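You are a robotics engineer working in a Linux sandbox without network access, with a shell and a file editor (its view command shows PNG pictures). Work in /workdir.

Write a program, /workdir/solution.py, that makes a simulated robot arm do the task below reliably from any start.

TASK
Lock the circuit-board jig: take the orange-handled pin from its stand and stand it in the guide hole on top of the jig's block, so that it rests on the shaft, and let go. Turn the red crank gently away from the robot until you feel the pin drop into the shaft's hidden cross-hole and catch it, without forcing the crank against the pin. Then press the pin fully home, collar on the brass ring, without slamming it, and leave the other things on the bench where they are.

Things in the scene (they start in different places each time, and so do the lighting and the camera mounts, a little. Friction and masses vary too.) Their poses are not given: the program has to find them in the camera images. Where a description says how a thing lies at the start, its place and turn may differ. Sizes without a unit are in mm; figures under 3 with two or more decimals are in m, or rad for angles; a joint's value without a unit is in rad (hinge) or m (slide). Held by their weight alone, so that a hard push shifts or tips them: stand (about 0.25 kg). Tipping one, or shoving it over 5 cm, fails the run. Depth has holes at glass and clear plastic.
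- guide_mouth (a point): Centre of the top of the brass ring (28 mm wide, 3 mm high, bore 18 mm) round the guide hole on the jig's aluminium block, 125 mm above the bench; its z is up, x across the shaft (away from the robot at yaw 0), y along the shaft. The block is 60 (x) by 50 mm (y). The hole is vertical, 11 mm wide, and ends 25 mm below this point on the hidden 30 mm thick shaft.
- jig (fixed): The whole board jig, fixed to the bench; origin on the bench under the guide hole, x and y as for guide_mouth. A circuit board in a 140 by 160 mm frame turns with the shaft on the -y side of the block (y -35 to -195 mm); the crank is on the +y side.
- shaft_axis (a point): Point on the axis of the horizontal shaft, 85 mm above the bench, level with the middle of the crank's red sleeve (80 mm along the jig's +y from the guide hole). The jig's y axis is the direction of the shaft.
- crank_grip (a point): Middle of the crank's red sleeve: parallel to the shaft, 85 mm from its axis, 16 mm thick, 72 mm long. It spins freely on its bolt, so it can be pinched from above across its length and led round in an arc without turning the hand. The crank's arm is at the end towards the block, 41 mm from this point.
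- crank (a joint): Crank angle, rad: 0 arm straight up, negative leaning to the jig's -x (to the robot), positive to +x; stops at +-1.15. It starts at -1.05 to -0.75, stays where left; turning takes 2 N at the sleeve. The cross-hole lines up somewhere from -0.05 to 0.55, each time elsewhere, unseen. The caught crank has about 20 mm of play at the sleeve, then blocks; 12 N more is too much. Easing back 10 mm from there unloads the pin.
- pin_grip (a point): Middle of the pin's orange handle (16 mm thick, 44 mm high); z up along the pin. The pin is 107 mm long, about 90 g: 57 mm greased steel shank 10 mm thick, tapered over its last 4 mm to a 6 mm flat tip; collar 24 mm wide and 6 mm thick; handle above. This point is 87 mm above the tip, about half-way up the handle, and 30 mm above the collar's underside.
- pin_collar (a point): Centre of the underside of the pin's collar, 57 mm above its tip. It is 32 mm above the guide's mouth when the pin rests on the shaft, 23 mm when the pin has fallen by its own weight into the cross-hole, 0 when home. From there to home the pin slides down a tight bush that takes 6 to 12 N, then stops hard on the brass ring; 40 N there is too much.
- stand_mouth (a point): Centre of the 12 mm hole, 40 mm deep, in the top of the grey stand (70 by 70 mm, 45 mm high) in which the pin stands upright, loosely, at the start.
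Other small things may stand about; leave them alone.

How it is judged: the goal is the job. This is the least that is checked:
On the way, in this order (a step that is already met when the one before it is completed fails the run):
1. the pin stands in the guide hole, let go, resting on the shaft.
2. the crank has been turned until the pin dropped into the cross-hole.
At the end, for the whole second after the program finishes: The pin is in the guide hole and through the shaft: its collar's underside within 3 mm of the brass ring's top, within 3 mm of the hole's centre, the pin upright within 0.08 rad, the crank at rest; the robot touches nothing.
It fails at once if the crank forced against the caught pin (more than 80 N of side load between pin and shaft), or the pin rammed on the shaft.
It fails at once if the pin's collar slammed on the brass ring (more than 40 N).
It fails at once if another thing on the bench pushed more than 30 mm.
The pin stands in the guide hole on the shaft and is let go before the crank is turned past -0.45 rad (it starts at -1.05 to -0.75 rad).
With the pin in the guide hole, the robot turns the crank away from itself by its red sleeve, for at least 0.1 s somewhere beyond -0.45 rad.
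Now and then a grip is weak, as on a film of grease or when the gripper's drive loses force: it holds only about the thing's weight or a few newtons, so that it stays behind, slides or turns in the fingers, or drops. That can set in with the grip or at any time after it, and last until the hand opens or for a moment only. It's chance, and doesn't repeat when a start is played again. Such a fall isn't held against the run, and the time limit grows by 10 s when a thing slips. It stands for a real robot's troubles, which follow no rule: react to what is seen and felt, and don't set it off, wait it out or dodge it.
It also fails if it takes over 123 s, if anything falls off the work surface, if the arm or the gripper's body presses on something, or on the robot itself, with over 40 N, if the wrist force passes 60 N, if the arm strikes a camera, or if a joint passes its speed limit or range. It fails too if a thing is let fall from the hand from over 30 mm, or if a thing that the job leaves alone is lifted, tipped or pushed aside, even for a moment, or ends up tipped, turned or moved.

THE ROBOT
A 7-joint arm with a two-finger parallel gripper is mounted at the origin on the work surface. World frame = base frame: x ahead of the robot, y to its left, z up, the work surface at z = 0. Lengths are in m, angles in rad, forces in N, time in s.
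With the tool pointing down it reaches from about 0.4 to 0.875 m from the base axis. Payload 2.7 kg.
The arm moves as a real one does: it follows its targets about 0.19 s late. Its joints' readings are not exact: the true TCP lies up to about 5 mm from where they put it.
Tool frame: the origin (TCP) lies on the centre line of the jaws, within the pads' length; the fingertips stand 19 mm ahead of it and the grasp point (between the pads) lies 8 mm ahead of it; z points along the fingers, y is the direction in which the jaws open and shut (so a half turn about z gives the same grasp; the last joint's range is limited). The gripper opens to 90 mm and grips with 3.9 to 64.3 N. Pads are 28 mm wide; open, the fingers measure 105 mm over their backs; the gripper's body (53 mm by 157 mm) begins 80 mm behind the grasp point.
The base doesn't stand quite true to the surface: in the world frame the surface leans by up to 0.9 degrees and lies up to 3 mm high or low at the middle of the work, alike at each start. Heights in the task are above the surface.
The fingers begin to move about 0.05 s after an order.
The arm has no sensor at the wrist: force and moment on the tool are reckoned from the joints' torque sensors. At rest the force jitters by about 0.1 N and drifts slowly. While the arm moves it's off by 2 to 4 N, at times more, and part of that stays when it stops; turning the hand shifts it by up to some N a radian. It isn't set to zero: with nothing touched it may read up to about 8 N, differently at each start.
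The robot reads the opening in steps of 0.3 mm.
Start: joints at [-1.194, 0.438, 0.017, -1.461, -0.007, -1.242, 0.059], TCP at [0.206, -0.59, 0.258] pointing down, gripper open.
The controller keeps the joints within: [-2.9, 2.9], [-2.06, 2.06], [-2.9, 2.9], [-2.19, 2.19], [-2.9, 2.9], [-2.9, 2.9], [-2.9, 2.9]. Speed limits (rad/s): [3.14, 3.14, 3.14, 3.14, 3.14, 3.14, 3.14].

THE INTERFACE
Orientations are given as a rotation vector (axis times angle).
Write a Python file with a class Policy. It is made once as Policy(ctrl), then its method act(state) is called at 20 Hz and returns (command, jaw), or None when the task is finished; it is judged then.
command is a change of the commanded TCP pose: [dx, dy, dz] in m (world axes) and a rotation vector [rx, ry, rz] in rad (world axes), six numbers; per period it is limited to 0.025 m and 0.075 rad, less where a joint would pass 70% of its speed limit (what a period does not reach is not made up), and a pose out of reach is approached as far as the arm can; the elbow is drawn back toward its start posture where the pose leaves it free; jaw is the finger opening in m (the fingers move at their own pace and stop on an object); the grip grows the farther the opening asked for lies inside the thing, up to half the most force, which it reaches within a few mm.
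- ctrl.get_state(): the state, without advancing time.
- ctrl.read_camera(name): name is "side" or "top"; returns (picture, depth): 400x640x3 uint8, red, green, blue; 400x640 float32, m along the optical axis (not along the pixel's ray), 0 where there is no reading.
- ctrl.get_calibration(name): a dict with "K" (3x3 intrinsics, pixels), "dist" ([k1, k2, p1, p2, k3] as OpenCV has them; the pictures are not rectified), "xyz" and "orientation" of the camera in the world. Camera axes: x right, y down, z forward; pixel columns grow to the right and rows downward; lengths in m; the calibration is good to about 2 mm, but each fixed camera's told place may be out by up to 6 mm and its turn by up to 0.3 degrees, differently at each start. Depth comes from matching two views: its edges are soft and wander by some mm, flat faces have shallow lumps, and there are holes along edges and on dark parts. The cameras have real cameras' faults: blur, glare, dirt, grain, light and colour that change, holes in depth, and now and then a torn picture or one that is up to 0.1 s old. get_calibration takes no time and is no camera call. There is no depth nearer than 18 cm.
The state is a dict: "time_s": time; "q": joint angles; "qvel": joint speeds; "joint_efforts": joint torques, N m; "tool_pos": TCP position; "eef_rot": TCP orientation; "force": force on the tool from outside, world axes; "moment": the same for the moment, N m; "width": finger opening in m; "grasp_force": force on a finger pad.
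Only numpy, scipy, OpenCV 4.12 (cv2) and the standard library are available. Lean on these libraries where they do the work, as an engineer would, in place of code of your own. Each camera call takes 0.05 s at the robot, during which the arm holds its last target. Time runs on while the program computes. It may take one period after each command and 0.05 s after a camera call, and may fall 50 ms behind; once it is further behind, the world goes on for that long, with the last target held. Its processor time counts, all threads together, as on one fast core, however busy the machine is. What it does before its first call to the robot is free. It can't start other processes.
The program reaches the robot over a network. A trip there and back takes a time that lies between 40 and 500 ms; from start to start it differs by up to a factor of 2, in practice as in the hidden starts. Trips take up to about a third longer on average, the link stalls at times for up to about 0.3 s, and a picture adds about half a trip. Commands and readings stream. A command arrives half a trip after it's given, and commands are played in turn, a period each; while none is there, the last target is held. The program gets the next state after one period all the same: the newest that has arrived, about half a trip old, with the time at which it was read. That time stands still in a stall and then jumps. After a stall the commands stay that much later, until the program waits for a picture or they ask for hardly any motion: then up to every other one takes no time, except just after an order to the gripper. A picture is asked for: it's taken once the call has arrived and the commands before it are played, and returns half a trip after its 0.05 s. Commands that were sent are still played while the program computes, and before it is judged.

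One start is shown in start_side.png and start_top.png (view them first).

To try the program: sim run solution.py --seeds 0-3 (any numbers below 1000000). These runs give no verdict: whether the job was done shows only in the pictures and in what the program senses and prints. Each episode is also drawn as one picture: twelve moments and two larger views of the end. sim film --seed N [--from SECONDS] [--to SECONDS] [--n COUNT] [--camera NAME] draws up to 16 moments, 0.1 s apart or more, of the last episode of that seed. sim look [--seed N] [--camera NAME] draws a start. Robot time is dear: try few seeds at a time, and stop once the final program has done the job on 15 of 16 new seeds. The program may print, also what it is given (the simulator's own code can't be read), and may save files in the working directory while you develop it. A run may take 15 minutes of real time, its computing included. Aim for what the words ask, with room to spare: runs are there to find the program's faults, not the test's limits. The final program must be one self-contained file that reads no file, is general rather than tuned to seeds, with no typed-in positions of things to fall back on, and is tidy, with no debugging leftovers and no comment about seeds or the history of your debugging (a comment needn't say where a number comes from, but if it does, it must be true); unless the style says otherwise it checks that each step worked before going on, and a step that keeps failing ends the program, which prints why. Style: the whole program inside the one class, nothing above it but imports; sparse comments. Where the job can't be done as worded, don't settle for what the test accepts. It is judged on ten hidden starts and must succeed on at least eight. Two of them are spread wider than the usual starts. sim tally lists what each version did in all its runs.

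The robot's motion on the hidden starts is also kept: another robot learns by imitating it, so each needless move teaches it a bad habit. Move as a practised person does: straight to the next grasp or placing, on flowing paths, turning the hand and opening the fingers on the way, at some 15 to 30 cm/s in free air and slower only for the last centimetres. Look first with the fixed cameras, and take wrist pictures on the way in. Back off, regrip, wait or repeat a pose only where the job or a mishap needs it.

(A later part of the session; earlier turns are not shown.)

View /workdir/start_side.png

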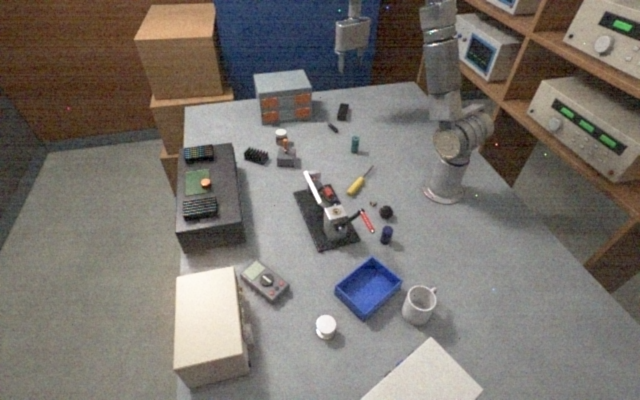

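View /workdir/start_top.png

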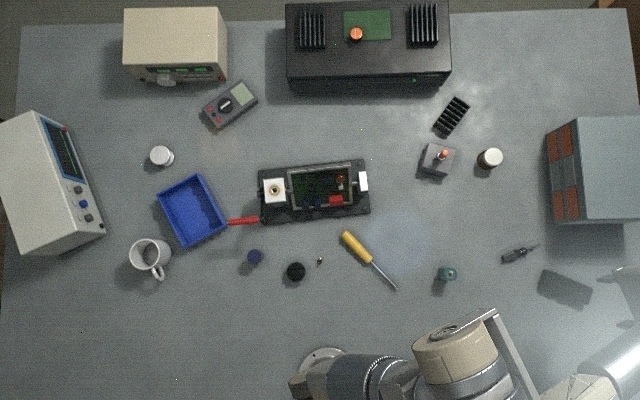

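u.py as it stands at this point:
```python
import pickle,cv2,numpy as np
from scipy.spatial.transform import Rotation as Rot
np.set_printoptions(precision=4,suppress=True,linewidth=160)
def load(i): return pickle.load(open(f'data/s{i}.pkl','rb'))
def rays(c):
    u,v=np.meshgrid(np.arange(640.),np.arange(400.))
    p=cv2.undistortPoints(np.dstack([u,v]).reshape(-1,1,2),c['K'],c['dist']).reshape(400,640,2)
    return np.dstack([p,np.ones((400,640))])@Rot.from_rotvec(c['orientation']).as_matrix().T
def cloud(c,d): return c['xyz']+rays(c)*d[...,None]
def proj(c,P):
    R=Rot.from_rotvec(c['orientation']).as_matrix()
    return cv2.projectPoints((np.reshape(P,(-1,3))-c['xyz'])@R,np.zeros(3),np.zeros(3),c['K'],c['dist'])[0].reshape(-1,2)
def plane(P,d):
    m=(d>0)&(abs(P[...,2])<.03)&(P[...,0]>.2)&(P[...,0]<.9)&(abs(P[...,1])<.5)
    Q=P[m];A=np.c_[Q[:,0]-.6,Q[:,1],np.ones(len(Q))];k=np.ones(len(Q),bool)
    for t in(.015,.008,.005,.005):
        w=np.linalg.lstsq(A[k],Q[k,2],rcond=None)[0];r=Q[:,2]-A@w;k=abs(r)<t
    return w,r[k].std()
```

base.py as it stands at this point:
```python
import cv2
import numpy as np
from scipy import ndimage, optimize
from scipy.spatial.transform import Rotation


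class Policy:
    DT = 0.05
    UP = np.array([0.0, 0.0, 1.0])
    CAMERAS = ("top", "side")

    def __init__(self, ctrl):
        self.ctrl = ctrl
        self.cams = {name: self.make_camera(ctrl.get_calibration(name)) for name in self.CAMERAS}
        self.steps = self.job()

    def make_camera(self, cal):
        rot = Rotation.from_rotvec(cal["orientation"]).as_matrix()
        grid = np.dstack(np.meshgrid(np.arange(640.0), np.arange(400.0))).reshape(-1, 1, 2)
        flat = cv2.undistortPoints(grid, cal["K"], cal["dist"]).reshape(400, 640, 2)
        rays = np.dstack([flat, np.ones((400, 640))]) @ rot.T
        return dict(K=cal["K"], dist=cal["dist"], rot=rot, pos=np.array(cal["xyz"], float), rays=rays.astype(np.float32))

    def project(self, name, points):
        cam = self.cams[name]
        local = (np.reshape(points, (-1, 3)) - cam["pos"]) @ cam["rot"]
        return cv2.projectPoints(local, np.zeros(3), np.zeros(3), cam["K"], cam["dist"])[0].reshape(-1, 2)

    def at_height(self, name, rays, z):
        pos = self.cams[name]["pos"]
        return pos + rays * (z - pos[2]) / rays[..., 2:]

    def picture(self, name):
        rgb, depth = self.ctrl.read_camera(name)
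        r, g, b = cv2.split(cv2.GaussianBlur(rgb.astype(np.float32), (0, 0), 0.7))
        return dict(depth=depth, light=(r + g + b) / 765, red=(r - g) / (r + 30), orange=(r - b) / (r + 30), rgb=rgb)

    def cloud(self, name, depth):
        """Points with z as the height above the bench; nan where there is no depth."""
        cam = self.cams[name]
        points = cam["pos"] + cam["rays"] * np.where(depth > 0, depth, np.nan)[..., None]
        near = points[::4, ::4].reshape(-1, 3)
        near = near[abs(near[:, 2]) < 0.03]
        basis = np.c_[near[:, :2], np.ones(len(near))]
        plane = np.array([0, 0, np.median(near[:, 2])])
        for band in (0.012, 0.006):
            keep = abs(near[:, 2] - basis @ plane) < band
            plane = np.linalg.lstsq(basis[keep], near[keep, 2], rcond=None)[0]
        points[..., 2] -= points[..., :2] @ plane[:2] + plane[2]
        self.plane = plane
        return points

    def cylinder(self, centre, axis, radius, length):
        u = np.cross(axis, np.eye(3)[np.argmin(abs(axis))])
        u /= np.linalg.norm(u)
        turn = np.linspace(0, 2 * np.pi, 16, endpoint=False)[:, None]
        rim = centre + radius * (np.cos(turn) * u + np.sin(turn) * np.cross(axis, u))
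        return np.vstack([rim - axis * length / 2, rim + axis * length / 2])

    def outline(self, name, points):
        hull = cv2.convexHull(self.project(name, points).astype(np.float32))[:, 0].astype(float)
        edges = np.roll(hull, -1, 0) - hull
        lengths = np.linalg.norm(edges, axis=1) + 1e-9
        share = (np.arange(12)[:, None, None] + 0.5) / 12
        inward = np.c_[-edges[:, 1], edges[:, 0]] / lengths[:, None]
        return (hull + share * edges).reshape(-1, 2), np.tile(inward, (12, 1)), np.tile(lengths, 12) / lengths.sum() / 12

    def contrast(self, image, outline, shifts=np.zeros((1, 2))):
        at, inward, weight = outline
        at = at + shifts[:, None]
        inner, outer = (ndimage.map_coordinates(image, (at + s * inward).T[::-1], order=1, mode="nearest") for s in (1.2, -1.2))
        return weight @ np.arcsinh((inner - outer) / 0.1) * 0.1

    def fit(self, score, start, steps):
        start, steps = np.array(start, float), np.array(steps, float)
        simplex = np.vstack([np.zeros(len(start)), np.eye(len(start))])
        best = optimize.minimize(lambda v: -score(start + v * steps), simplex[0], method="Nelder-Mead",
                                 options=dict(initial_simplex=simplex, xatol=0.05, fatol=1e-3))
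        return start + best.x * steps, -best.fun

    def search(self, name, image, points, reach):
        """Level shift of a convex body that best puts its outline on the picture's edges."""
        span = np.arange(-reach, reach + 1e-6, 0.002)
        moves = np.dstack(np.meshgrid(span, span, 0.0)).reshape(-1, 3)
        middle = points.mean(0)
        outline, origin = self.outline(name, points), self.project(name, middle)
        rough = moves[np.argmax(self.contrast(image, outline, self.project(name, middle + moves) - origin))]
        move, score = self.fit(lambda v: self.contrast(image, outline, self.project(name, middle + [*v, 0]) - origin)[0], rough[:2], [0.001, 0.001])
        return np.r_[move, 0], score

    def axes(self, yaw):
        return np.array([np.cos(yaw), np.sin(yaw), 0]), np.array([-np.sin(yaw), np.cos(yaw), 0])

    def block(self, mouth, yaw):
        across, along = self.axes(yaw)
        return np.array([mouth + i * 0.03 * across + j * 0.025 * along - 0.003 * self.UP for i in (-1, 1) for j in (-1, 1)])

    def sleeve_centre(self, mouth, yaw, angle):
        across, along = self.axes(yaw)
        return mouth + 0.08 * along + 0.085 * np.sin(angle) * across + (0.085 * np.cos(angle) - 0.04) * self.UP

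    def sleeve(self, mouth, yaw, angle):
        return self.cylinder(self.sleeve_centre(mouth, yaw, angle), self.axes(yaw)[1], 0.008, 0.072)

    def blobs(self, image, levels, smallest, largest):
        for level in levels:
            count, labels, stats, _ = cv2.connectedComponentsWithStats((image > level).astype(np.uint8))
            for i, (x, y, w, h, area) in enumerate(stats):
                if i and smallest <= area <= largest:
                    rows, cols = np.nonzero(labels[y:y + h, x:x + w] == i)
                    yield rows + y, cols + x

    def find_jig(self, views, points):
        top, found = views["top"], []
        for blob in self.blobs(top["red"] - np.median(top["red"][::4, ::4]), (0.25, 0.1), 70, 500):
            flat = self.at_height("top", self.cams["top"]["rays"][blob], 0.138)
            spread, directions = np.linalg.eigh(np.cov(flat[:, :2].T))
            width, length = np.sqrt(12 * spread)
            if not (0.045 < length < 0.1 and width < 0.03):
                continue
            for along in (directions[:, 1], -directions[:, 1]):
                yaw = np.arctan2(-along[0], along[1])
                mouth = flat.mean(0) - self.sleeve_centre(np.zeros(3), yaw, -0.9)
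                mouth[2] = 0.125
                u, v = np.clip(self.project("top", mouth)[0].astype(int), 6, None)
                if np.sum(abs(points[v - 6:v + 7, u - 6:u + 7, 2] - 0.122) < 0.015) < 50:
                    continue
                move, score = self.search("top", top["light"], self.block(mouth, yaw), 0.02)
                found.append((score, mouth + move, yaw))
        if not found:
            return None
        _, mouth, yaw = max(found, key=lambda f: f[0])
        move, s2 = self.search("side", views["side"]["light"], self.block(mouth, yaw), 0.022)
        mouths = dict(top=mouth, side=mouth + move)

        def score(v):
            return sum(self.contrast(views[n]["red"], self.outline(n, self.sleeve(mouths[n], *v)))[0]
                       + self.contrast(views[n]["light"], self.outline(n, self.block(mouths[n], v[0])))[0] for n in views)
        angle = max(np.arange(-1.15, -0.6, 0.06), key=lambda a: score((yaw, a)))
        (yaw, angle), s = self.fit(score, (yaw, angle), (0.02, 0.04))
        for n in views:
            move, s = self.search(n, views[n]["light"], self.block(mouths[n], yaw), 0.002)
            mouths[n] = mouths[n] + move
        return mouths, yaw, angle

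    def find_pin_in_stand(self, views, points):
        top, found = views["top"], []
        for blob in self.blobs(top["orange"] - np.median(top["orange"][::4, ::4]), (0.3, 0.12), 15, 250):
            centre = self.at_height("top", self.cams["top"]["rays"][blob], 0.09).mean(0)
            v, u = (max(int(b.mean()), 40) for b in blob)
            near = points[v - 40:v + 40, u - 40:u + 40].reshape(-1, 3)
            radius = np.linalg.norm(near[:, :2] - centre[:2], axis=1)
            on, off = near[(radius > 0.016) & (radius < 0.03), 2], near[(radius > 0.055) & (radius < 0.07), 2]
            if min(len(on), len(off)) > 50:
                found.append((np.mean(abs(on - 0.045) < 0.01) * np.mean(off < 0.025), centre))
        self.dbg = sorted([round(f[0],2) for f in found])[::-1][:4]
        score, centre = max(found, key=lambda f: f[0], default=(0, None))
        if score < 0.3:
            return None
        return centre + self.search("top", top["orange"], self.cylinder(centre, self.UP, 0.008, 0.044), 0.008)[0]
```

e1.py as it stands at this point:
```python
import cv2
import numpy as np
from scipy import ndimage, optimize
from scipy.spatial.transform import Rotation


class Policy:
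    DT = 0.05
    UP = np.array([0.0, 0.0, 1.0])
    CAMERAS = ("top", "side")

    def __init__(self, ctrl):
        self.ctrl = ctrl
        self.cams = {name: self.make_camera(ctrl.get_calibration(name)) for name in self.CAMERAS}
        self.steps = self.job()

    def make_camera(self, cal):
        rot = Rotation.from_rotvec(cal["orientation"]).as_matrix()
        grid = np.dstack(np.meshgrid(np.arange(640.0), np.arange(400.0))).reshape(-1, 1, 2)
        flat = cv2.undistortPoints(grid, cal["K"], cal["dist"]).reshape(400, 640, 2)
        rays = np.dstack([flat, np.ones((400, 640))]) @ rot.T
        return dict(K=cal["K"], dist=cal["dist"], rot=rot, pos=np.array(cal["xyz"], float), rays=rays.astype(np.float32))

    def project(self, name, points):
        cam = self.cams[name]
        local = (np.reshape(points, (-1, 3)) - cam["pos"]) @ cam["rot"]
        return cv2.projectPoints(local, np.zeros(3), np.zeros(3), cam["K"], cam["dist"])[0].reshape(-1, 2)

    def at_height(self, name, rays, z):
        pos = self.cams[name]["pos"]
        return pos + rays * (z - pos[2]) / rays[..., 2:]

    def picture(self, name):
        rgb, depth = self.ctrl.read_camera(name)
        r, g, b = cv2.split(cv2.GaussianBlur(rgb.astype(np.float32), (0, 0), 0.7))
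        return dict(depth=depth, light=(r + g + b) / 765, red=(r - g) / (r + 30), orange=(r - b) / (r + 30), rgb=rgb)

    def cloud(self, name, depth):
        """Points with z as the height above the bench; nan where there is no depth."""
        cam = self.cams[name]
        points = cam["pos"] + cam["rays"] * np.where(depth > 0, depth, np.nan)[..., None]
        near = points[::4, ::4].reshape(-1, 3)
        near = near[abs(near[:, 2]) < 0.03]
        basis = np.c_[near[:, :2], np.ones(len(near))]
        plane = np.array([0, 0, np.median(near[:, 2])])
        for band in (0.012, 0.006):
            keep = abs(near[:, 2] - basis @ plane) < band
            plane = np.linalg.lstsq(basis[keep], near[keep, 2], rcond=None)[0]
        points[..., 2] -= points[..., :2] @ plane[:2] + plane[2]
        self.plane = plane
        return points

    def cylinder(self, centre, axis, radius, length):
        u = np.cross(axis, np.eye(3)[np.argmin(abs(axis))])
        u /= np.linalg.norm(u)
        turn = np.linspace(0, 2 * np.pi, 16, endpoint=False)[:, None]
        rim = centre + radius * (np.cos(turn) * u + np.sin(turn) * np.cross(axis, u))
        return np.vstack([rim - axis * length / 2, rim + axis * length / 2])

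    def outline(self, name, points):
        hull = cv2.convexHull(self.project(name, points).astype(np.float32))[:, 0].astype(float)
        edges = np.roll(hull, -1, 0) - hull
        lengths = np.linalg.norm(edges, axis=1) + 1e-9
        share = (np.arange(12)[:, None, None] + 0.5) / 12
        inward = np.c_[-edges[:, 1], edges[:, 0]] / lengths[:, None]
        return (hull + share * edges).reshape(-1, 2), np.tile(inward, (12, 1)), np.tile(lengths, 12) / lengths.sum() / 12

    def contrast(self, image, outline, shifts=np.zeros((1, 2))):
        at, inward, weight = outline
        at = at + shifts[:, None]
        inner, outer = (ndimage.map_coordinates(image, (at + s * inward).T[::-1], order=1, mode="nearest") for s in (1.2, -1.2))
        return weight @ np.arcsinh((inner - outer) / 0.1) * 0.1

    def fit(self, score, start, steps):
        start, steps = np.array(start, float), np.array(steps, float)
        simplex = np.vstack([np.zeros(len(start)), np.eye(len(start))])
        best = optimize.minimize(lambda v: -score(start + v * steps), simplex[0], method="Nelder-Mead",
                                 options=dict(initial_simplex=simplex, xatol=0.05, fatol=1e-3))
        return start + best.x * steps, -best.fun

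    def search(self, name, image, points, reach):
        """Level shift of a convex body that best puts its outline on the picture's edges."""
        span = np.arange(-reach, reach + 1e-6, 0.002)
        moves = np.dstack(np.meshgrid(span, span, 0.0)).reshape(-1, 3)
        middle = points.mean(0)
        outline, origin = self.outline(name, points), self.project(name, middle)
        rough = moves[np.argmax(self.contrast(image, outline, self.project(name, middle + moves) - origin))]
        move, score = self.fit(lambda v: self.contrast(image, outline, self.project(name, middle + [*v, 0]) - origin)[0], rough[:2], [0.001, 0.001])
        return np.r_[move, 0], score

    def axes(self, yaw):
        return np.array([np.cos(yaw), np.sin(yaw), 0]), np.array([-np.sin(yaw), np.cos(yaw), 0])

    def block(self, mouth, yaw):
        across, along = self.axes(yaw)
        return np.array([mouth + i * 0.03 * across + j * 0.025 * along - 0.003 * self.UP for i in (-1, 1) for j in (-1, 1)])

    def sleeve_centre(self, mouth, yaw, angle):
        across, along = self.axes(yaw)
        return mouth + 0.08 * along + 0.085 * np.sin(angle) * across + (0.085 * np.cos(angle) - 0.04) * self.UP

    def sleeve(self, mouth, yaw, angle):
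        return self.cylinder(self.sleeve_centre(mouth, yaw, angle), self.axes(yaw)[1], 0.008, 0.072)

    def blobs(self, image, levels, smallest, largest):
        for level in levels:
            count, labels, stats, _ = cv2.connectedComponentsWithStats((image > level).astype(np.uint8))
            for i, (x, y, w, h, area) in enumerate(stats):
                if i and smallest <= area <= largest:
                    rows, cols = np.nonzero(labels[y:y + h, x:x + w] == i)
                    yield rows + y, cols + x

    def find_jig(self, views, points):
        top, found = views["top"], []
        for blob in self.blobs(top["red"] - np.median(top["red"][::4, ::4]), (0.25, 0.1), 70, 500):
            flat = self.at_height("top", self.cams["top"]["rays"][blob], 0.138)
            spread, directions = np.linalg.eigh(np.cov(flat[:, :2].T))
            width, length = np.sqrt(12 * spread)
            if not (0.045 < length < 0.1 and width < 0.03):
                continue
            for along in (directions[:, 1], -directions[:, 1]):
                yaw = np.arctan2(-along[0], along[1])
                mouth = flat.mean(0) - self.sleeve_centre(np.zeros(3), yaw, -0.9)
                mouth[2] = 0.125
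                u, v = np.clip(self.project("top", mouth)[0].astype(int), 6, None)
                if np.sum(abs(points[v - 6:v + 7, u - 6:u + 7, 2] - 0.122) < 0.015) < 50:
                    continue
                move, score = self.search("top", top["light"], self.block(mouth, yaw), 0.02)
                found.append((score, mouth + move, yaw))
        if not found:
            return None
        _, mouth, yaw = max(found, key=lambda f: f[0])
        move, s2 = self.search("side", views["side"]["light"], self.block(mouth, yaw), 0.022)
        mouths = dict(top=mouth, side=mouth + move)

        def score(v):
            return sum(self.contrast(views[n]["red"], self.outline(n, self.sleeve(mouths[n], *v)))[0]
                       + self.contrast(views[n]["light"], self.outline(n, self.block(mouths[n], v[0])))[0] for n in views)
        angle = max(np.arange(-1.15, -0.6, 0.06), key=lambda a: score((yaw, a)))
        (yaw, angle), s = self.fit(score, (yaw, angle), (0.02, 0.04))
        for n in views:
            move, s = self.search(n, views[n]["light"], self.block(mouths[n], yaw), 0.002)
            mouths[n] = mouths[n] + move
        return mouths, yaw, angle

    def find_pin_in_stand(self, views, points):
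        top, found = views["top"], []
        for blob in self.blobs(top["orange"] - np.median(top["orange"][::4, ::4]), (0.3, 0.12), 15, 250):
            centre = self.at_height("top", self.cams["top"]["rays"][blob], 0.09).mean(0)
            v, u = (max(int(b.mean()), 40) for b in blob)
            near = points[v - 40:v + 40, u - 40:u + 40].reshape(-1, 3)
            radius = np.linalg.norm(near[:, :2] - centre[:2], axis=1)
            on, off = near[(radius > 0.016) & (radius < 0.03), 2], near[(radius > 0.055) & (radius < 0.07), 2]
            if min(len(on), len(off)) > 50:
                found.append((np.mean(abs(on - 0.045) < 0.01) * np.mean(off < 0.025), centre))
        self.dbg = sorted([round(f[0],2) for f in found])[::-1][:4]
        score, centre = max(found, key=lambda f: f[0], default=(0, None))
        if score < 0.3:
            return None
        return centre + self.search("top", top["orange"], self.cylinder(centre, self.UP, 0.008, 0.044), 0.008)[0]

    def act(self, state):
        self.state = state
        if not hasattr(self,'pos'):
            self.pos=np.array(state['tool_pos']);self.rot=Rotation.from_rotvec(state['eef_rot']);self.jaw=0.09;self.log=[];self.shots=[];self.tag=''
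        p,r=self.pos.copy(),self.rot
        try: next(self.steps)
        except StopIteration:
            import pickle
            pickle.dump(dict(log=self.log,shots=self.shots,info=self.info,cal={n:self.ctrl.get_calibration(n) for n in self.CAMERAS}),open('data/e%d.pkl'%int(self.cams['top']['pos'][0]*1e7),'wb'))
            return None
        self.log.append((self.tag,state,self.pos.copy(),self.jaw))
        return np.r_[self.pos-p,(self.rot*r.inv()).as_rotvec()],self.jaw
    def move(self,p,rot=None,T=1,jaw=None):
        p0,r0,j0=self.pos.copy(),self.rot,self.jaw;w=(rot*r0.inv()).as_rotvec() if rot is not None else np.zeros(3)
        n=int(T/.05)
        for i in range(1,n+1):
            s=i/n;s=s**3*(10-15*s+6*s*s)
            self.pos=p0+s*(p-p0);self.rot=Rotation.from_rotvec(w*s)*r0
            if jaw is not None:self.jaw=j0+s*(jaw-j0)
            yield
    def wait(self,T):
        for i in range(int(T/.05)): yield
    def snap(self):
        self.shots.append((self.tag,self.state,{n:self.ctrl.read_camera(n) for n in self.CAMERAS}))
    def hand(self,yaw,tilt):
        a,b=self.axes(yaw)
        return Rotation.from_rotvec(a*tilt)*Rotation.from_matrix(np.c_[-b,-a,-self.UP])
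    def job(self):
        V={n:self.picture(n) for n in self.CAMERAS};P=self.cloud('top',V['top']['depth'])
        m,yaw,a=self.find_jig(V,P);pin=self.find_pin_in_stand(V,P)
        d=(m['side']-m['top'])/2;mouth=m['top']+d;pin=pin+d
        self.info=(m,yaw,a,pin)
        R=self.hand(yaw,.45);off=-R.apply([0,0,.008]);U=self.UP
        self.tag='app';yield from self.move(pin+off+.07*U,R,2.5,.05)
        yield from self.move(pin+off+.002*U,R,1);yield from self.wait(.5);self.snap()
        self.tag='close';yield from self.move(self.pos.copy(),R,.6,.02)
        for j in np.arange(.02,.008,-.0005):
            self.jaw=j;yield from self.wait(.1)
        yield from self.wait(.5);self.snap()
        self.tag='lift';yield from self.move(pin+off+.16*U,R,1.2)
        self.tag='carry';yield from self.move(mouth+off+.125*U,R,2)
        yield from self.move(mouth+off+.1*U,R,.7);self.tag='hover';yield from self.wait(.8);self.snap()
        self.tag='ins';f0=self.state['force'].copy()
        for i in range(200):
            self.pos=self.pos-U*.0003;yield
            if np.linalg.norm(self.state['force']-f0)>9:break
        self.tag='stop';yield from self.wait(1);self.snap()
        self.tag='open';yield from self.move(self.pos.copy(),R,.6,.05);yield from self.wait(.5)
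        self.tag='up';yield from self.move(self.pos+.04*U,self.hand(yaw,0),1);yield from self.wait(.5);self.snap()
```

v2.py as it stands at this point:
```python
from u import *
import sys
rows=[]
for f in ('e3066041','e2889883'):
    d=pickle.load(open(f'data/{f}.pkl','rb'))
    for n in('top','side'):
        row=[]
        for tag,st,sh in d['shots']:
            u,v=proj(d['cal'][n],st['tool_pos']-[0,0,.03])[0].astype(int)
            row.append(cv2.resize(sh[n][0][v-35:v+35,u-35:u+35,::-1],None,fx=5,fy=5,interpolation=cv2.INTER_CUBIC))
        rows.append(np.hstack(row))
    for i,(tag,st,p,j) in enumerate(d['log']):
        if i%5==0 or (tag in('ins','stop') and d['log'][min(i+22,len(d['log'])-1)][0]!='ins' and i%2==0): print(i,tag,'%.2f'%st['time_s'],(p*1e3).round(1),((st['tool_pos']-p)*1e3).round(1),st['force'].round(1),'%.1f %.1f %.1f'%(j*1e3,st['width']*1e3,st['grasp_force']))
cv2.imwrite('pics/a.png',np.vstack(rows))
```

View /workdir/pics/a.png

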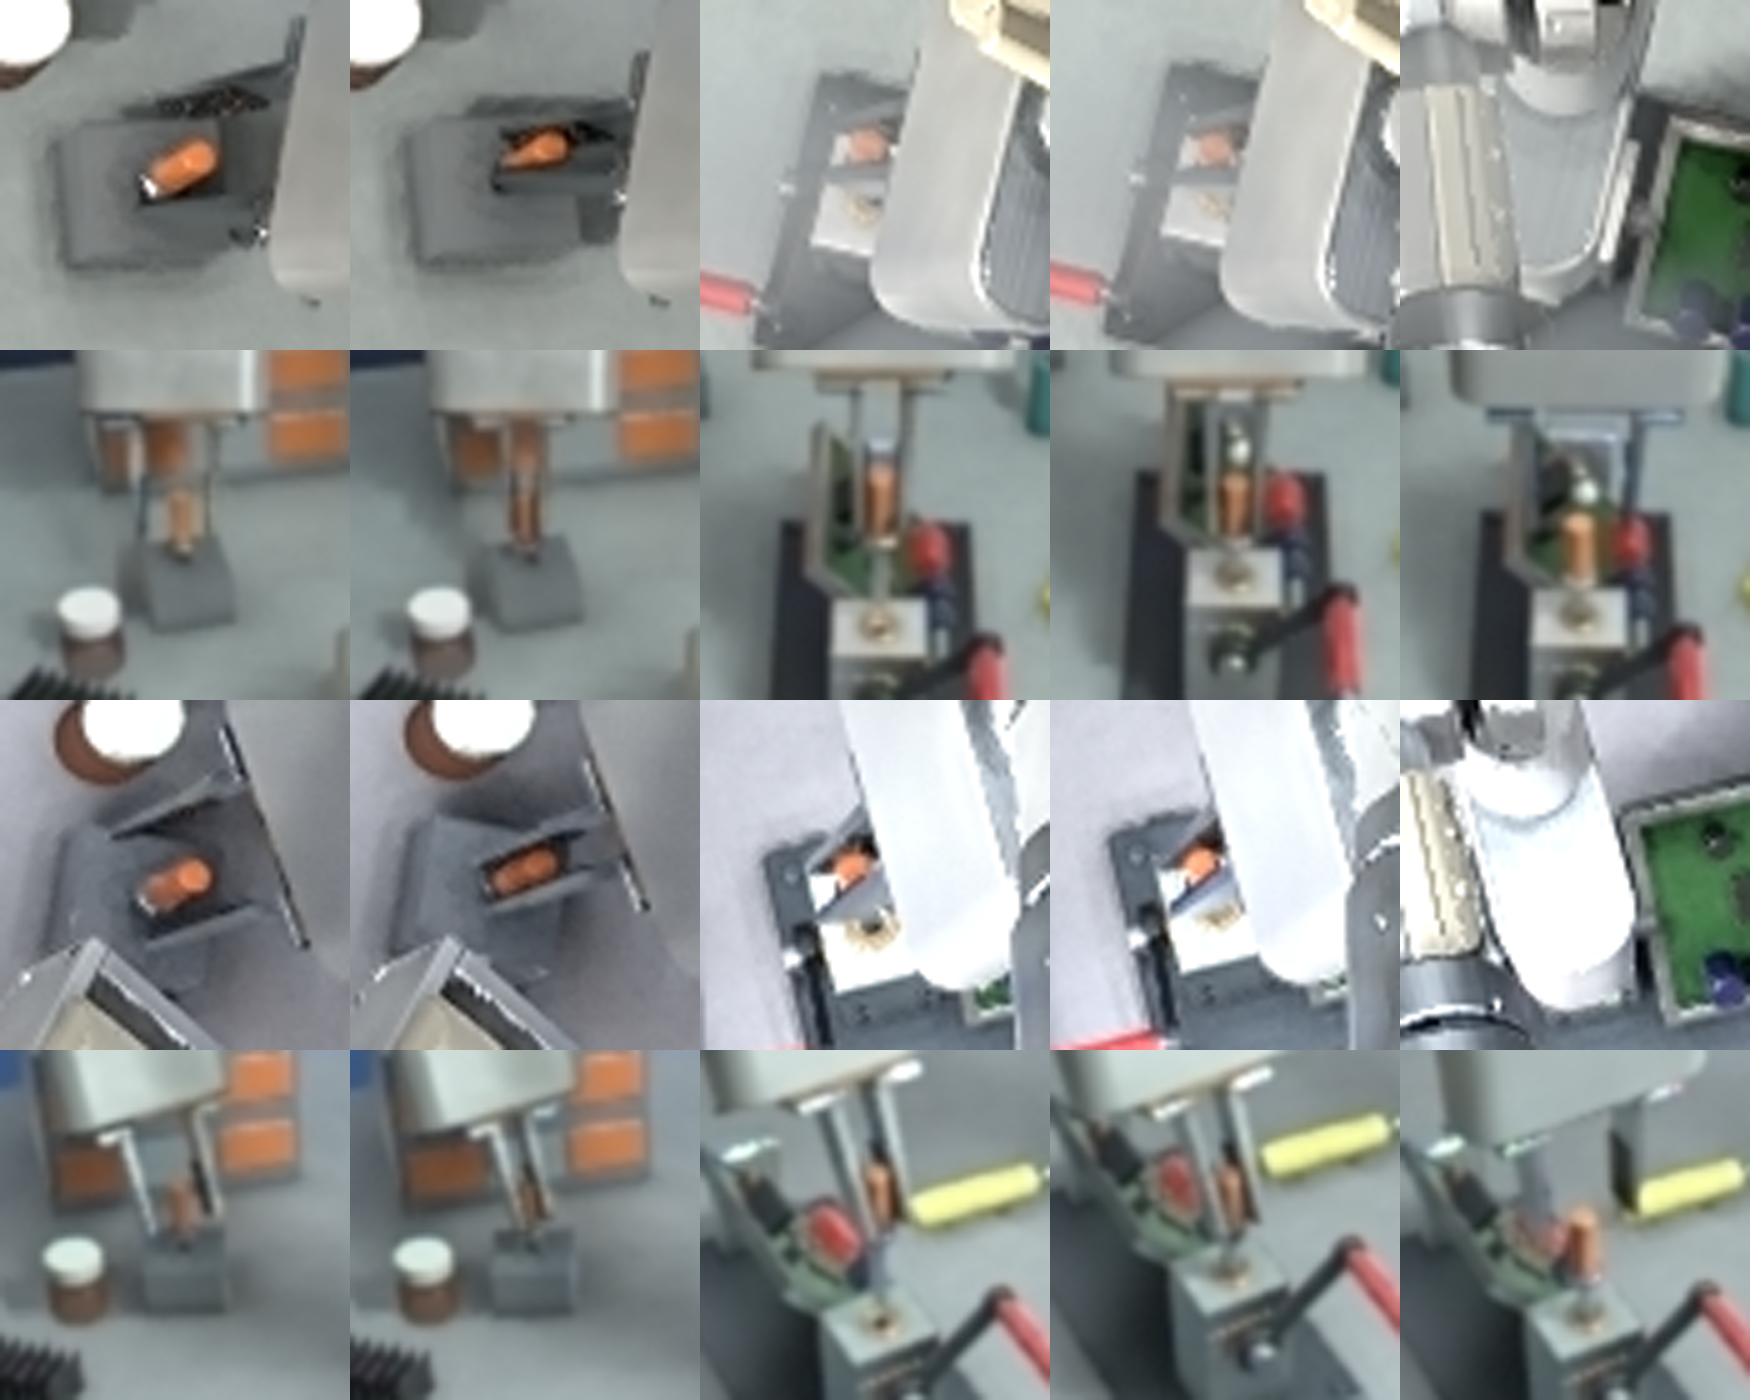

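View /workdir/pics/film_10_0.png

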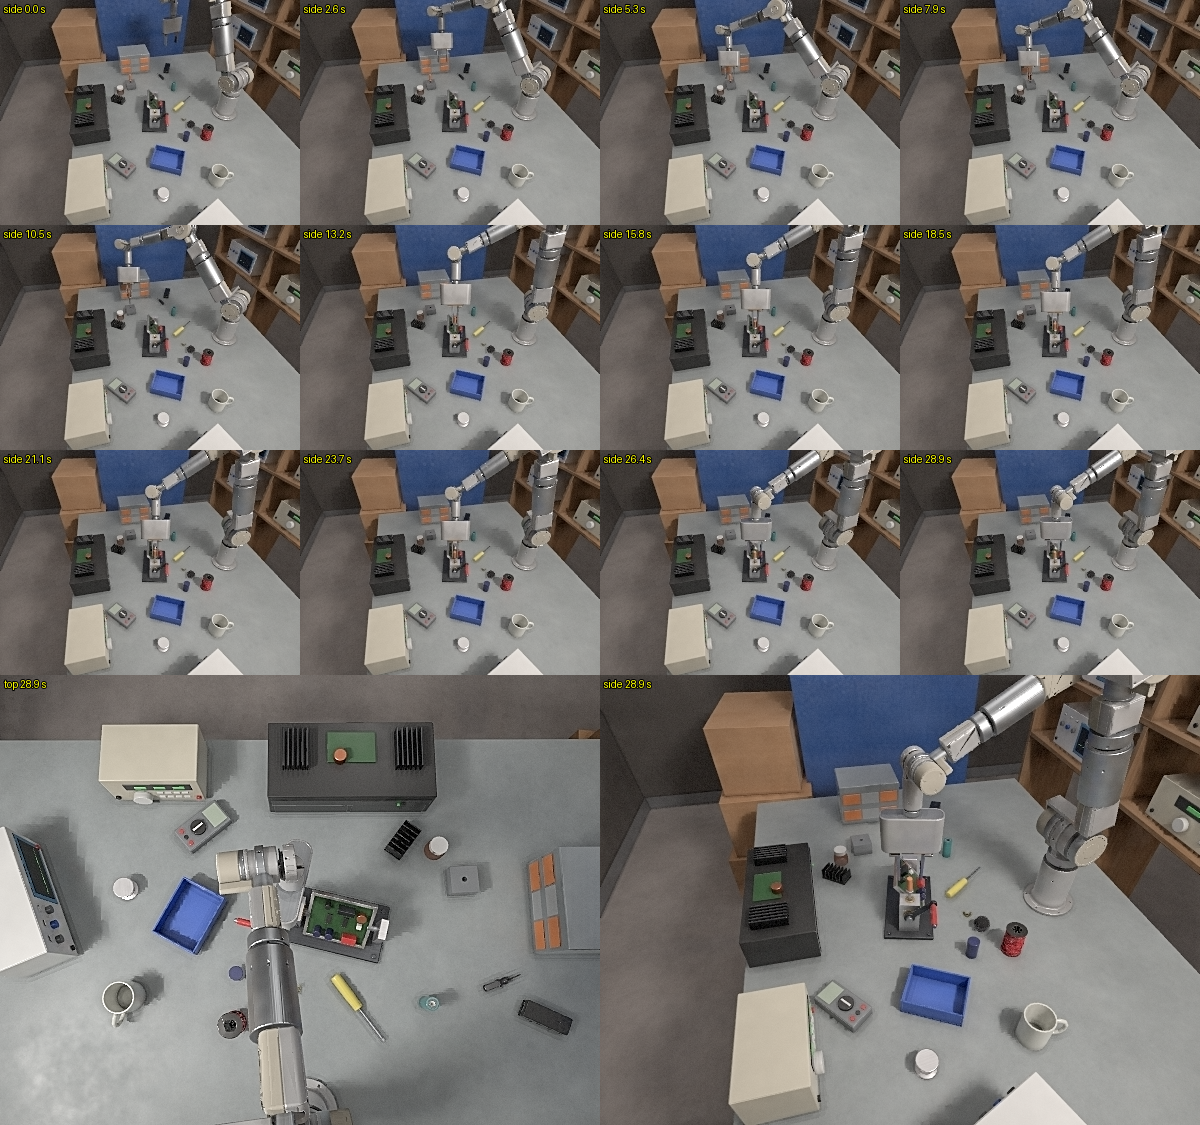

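```bash
cd /workdir; python3 - <<'E'
s=open('base.py').read()
s=s.replace("orange=(r - b) / (r + 30), rgb=rgb)","orange=np.minimum(2 * (r - g), 3 * (g - b)).clip(0) / (r + 30))")
s=s.replace("        self.plane = plane\n","").replace("        self.dbg = sorted([round(f[0],2) for f in found])[::-1][:4]\n","")
s=s.replace("        self.steps = self.job()\n","        self.pose = None\n        self.forces = []\n        self.steps = self.job()\n")
s+='''
    def act(self, state):
        self.state = state
        self.forces = self.forces[-39:] + [np.array(state["force"])]
        if self.pose is None:
            self.sent = np.array(state["tool_pos"]), Rotation.from_rotvec(state["eef_rot"])
            across = self.sent[1].apply([0, -1, 0])
            self.pose = np.r_[self.here(), np.arctan2(across[1], across[0]), 0, state["width"]]
        try:
            next(self.steps)
        except StopIteration:
            return None
        across, along = self.axes(self.pose[3])
        rot = Rotation.from_rotvec(across * self.pose[4]) * Rotation.from_matrix(-np.c_[along, across, self.UP])
        pos = self.pose[:3] - rot.apply([0, 0, 0.008])
        command = np.r_[pos - self.sent[0], (rot * self.sent[1].inv()).as_rotvec()]
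        self.sent = pos, rot
        return command, float(self.pose[5])

    def here(self):
        return self.state["tool_pos"] + Rotation.from_rotvec(self.state["eef_rot"]).apply([0, 0, 0.008])

    def force(self, count):
        return np.mean(self.forces[-count:], axis=0)

    def hold(self, seconds):
        for _ in range(round(seconds / self.DT)):
            yield

    def travel(self, *legs, blend=11):
        poses, times = [self.pose], [0.0]
        for pose, speed in legs:
            change = pose - poses[-1]
            times.append(times[-1] + max(np.linalg.norm(change[:3]) / speed, np.linalg.norm(change[3:5]) / 1.0, self.DT))
            poses.append(pose)
        ticks = np.arange((2 - blend) * self.DT, times[-1] + blend * self.DT, self.DT)
        window = np.hanning(blend + 2)[1:-1]
        path = np.transpose([np.convolve(np.interp(ticks, times, part), window / window.sum(), "valid") for part in np.transpose(poses)])
        for self.pose in path:
            yield

    def job(self):
        U=self.UP
        V={n:self.picture(n) for n in self.CAMERAS};P=self.cloud('top',V['top']['depth'])
        m,yaw,a=self.find_jig(V,P);pin=self.find_pin_in_stand(V,P)
        d=(m['side']-m['top'])/2;mouth=m['top']+d;pin=pin+d+.002*U
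        self.info=(m,yaw,a,pin)
        v=self.cams['side']['pos']-mouth;hy=np.arctan2(-v[0],v[1])
        self.tag='app'
        yield from self.travel((np.r_[pin+.075*U,hy,0,.05],.28),(np.r_[pin,hy,0,.05],.13))
        self.tag='close'
        yield from self.travel((np.r_[pin,hy,0,.008],.1),blend=7)
        while self.state['grasp_force']<15: yield
        self.tag='carry'
        H=[hy,0,.008]
        yield from self.travel((np.r_[pin+.05*U,H],.12),(np.r_[pin[:2],.27,H],.25),(np.r_[mouth[:2],.28,H],.25),(np.r_[mouth+.122*U,H],.12))
        yield from self.hold(.25)
        self.tag='hover'
        im=self.picture('side');self.state=self.ctrl.get_state()
        ex=self.here()-.002*U+m['side']-mouth
        mv,s=self.search('side',im['orange'],self.cylinder(ex,U,.008,.044),.02)
        print('hover',mv,s,'d',d)
        ac,al=self.axes(hy);c=mouth-ac*(mv@ac)-.6*al*(mv@al)
        yield from self.travel((np.r_[c+.095*U,H],.08))
        self.tag='ins';f0=self.force(10)
        for i in range(300):
            f=self.force(2)-f0
            self.pose[2]-=(.008 if self.pose[2]>.19 else .004)*.05
            self.pose[:2]+=np.sign(f[:2])*np.clip(abs(f[:2])-2,0,10)*.0004*.05
            yield
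            if f[2]>7:break
        seat=self.here();print('seat',seat-mouth,seat-c)
        self.tag='open';self.pose[2]=seat[2];self.pose[5]=.045
        yield from self.hold(.5)
        im=self.picture('side');print('seated',self.search('side',im['orange'],self.cylinder(m['side']+.06*U,U,.008,.044),.02))
        M=mouth+ac*((seat-mouth)@ac)
        g=self.sleeve_centre(M,yaw,a);H=[yaw,0,.045]
        self.tag='tocrank'
        yield from self.travel((np.r_[seat+.045*al+.01*U,hy,0,.045],.15),(np.r_[g+.05*U,H],.2),(np.r_[g-.003*U,H],.1))
        yield from self.travel((np.r_[g-.003*U,yaw,0,.008],.1),blend=7)
        f0=self.force(6)
        while self.state['grasp_force']<15: yield
        self.tag='crank';ac,al=self.axes(yaw);off=-.003*U;v=0;T=[]
        while a<.9:
            v=min(v+.005,.05,np.sqrt(.003**2+2*.05*max(0,-.12-a)*.085))
            a+=v*.05/.085
            tan=ac*np.cos(a)-U*np.sin(a);rad=ac*np.sin(a)+U*np.cos(a)
            f=self.force(2)-f0
            off=off+rad*np.sign(f@rad)*np.clip(abs(f@rad)-2,0,10)*.0002*.05
            self.pose[:3]=self.sleeve_centre(M,yaw,a)+off
            self.x=(a,f@tan,f@rad,(self.pose[:3]-self.here())@tan)
            yield
            if a>-.1:T.append(f@tan)
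            if len(T)>20 and T[-1]-np.median(T[-80:-10])>4:break
        print('caught',a,off)
        self.tag='ease'
        for i in range(20):
            if i<5:a-=.0024/.085
            self.pose[:3]=self.sleeve_centre(M,yaw,a)+off
            f=self.force(2)-f0;self.x=(a,f@tan,f@rad,(self.pose[:3]-self.here())@tan)
            yield
        self.x=None
        self.pose[5]=.04;yield from self.hold(.3)
        self.tag='topress';g=self.pose[:3].copy()
        yield from self.travel((np.r_[g[:2],.21,yaw,0,.04],.15),(np.r_[(g[:2]+M[:2])/2,.24,yaw,0,.01],.2),(np.r_[M[:2],.235,yaw,0,0],.2),(np.r_[M[:2],.216,yaw,0,0],.08))
        im=self.picture('side');print('dropped',self.search('side',im['orange'],self.cylinder(m['side']+.051*U,U,.008,.044),.02))
        self.tag='press';yield from self.hold(.3);f0=self.force(4)
        for i in range(300):
            f=self.force(2)-f0
            self.pose[2]-=(.008 if self.pose[2]>.19 else .003)*.05
            yield
            if f[2]>18:break
        print('home',self.here())
        self.tag='up'
        yield from self.travel((np.r_[M[:2],.24,yaw,0,0],.15),blend=5);yield from self.hold(.3)
        im=self.picture('side');print('home',self.search('side',im['orange'],self.cylinder(m['side']+.028*U,U,.008,.044),.02))
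        yield
'''
open('e2.py','w').write(s)
E
cat > wrap.txt <<'E'


_P=Policy
class _C:
    def __init__(s,c,p): s.c=c;s.p=p
    def get_state(s): return s.c.get_state()
    def get_calibration(s,n): return s.c.get_calibration(n)
    def read_camera(s,n):
        r=s.c.read_camera(n);s.p.shots.append((len(s.p.log),n,s.c.get_state(),r));return r
class Policy(_P):
    def __init__(s,c):
        np.set_printoptions(precision=4,suppress=True,linewidth=200)
        s.log=[];s.shots=[];s.x=None;s.tag=None
        super().__init__(_C(c,s))
    def act(s,st):
        r=super().act(st)
        g=s.steps;names=[];loc={}
        while g is not None and getattr(g,'gi_frame',None):
            names.append(g.gi_code.co_name);loc.update({k:float(v) for k,v in g.gi_frame.f_locals.items() if isinstance(v,float)});g=g.gi_yieldfrom
        s.log.append((s.tag or '/'.join(names[1:]),st,s.pose.copy(),s.x or loc))
        if r is None:
            import pickle
            info={k:v for k,v in s.__dict__.items() if k in('info','mouths','mouth','yaw','angle','lag')}
            fn='data/r%d.pkl'%int(s.cams['top']['pos'][0]*1e7);print(fn)
            pickle.dump(dict(log=s.log,shots=s.shots,info=info,cal={n:s.ctrl.get_calibration(n) for n in s.CAMERAS}),open(fn,'wb'))
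        return r
E
cat e2.py wrap.txt > dbg.py; sim run dbg.py --seeds 2-5
cat > pl.py <<'E'
from u import *
def plot(series,lo,hi,title,W=1500,H=330,marks=()):
    im=np.full((H,W,3),255,'u1');n=len(series[0])
    Y=lambda v:((hi-np.asarray(v))/(hi-lo)*H).astype(int)
    for v in range(int(lo),int(hi)+1,2 if hi-lo<30 else 5): cv2.line(im,(0,int(Y(v))),(W,int(Y(v))),(220,)*3);cv2.putText(im,str(v),(0,int(Y(v))),0,.4,(0,0,0))
    for i in range(0,n,20): cv2.line(im,(i*W//n,0),(i*W//n,H),(235,)*3)
    for k,(i,t) in enumerate(marks): cv2.line(im,(i*W//n,0),(i*W//n,H),(120,)*3);cv2.putText(im,t,(i*W//n,30+k%4*12),0,.4,(0,0,0))
    for s,c in zip(series,[(0,0,220),(0,160,0),(220,0,0),(0,0,0),(200,0,200)]): cv2.polylines(im,[np.c_[np.arange(n)*W//n,Y(s)].astype('i4')],0,c,1,cv2.LINE_AA)
    cv2.putText(im,title,(40,14),0,.5,(0,0,0));return im
E
cat > v3.py <<'E'
from pl import *
import glob
R=[]
for f in sorted(glob.glob('data/r*.pkl')):
    L=pickle.load(open(f,'rb'))['log']
    X=np.array([l[3] for l in L if l[0] in('crank','ease')])
    a=plot([X[:,1],X[:,2],X[:,3]*1e3,X[:,0]*10],-10,16,f,W=1100)
    K=[l for l in L if l[0] in('ins','open','press','up')];F=np.array([l[1]['force'] for l in K]);F-=F[0]
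    R.append(np.hstack([a,plot([*F.T,[(l[1]['tool_pos'][2]-.19)*1e3 for l in K]],-10,35,'',W=700)]))
cv2.imwrite('pics/a.png',np.vstack(R))
E
python3 v3.py
```

View /workdir/pics/a.png

```text
seed 2: ran (62.22 s, 0.18 s of it while the program computed)
  peaks (forces smoothed over 0.04 s; joint_speed as a share of its limit): {'wrist_N': 35.46, 'joint_speed': 0.27}
  printed:
    hover [ 0.0055 -0.0014  0.    ] 0.13765734664404017 d [0.0015 0.0027 0.    ]
    seat [-0.0051  0.0002  0.0614] [ 0.0004 -0.0013  0.0614]
    seated (array([-0.0073, -0.0082,  0.    ]), np.float64(0.11776778444301357))
    caught 0.9012338493963791 [ 0.0016 -0.0003 -0.002 ]
    dropped (array([-0.0011,  0.0069,  0.    ]), np.float64(0.13115368844407568))
    home [0.4728 0.0699 0.1888]
    home (array([-0.0009, -0.0037,  0.    ]), np.float64(0.12784442688219774))
    data/r3003898.pkl
seed 3: ran (60.36 s, 0.18 s of it while the program computed)
  peaks (forces smoothed over 0.04 s; joint_speed as a share of its limit): {'wrist_N': 44.69, 'joint_speed': 0.27}
  printed:
    hover [0.0016 0.0049 0.    ] 0.11437213865089141 d [-0.0013 -0.0014  0.    ]
    seat [-0.0009 -0.0033  0.0634] [ 0.0005 -0.0005  0.0634]
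    seated (array([ 0.0077, -0.0068,  0.    ]), np.float64(0.1197422013175987))
    caught 0.901382428635503 [0.0012 0.0001 0.0037]
    dropped (array([-0.0034, -0.0013,  0.    ]), np.float64(0.1482461025323172))
    home [ 0.6195 -0.023   0.1903]
    home (array([-0.0004, -0.0079,  0.    ]), np.float64(0.12078865344790068))
    data/r3134145.pkl
seed 4: ran (60.58 s, 0.14 s of it while the program computed)
  peaks (forces smoothed over 0.04 s; joint_speed as a share of its limit): {'wrist_N': 32.33, 'joint_speed': 0.25}
  printed:
    hover [-0.0011  0.0066  0.    ] 0.13216523782224793 d [0.0023 0.0007 0.    ]
    seat [ 0.0022 -0.0038  0.0742] [0.0006 0.0003 0.0742]
    seated (array([-0.0065, -0.0053,  0.    ]), np.float64(0.14339361778657536))
    caught 0.900510593011799 [ 0.0004 -0.0001  0.0008]
    dropped (array([0.0007, 0.0129, 0.    ]), np.float64(0.10156242681105619))
    home [0.6095 0.129  0.1899]
    home (array([-0.001, -0.008,  0.   ]), np.float64(0.12833547633052658))
    data/r2900265.pkl
seed 5: ran (63.1 s, 0.13 s of it while the program computed)
  peaks (forces smoothed over 0.04 s; joint_speed as a share of its limit): {'wrist_N': 27.33, 'joint_speed': 0.28}
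  printed:
    hover [-0.0031 -0.0042  0.    ] 0.1115587559569615 d [ 0.0008 -0.0007  0.    ]
    seat [0.0032 0.0027 0.0618] [0.0005 0.0003 0.0618]
    seated (array([ 0.0024, -0.0103,  0.    ]), np.float64(0.13306508482040943))
    caught 0.9008830190987824 [-0.0005  0.     -0.0009]
    dropped (array([-0.0018,  0.0002,  0.    ]), np.float64(0.11972531463316799))
    home [0.5289 0.1326 0.1892]
    home (array([-0.0004, -0.0086,  0.    ]), np.float64(0.13368477458634995))
    data/r2989882.pkl
seed 2 drawn, picture: /workdir/pics/film_14_2.png
seed 3 drawn, picture: /workdir/pics/film_14_3.png
seed 4 drawn, picture: /workdir/pics/film_14_4.png
seed 5 drawn, picture: /workdir/pics/film_14_5.png
4 run
Traceback (most recent call last):
  File "/workdir/v3.py", line 6, in <module>
    X=np.array([l[3] for l in L if l[0] in('crank','ease')])
ValueError: setting an array element with a sequence. The requested array has an inhomogeneous shape after 1 dimensions. The detected shape was (645,) + inhomogeneous part.
```

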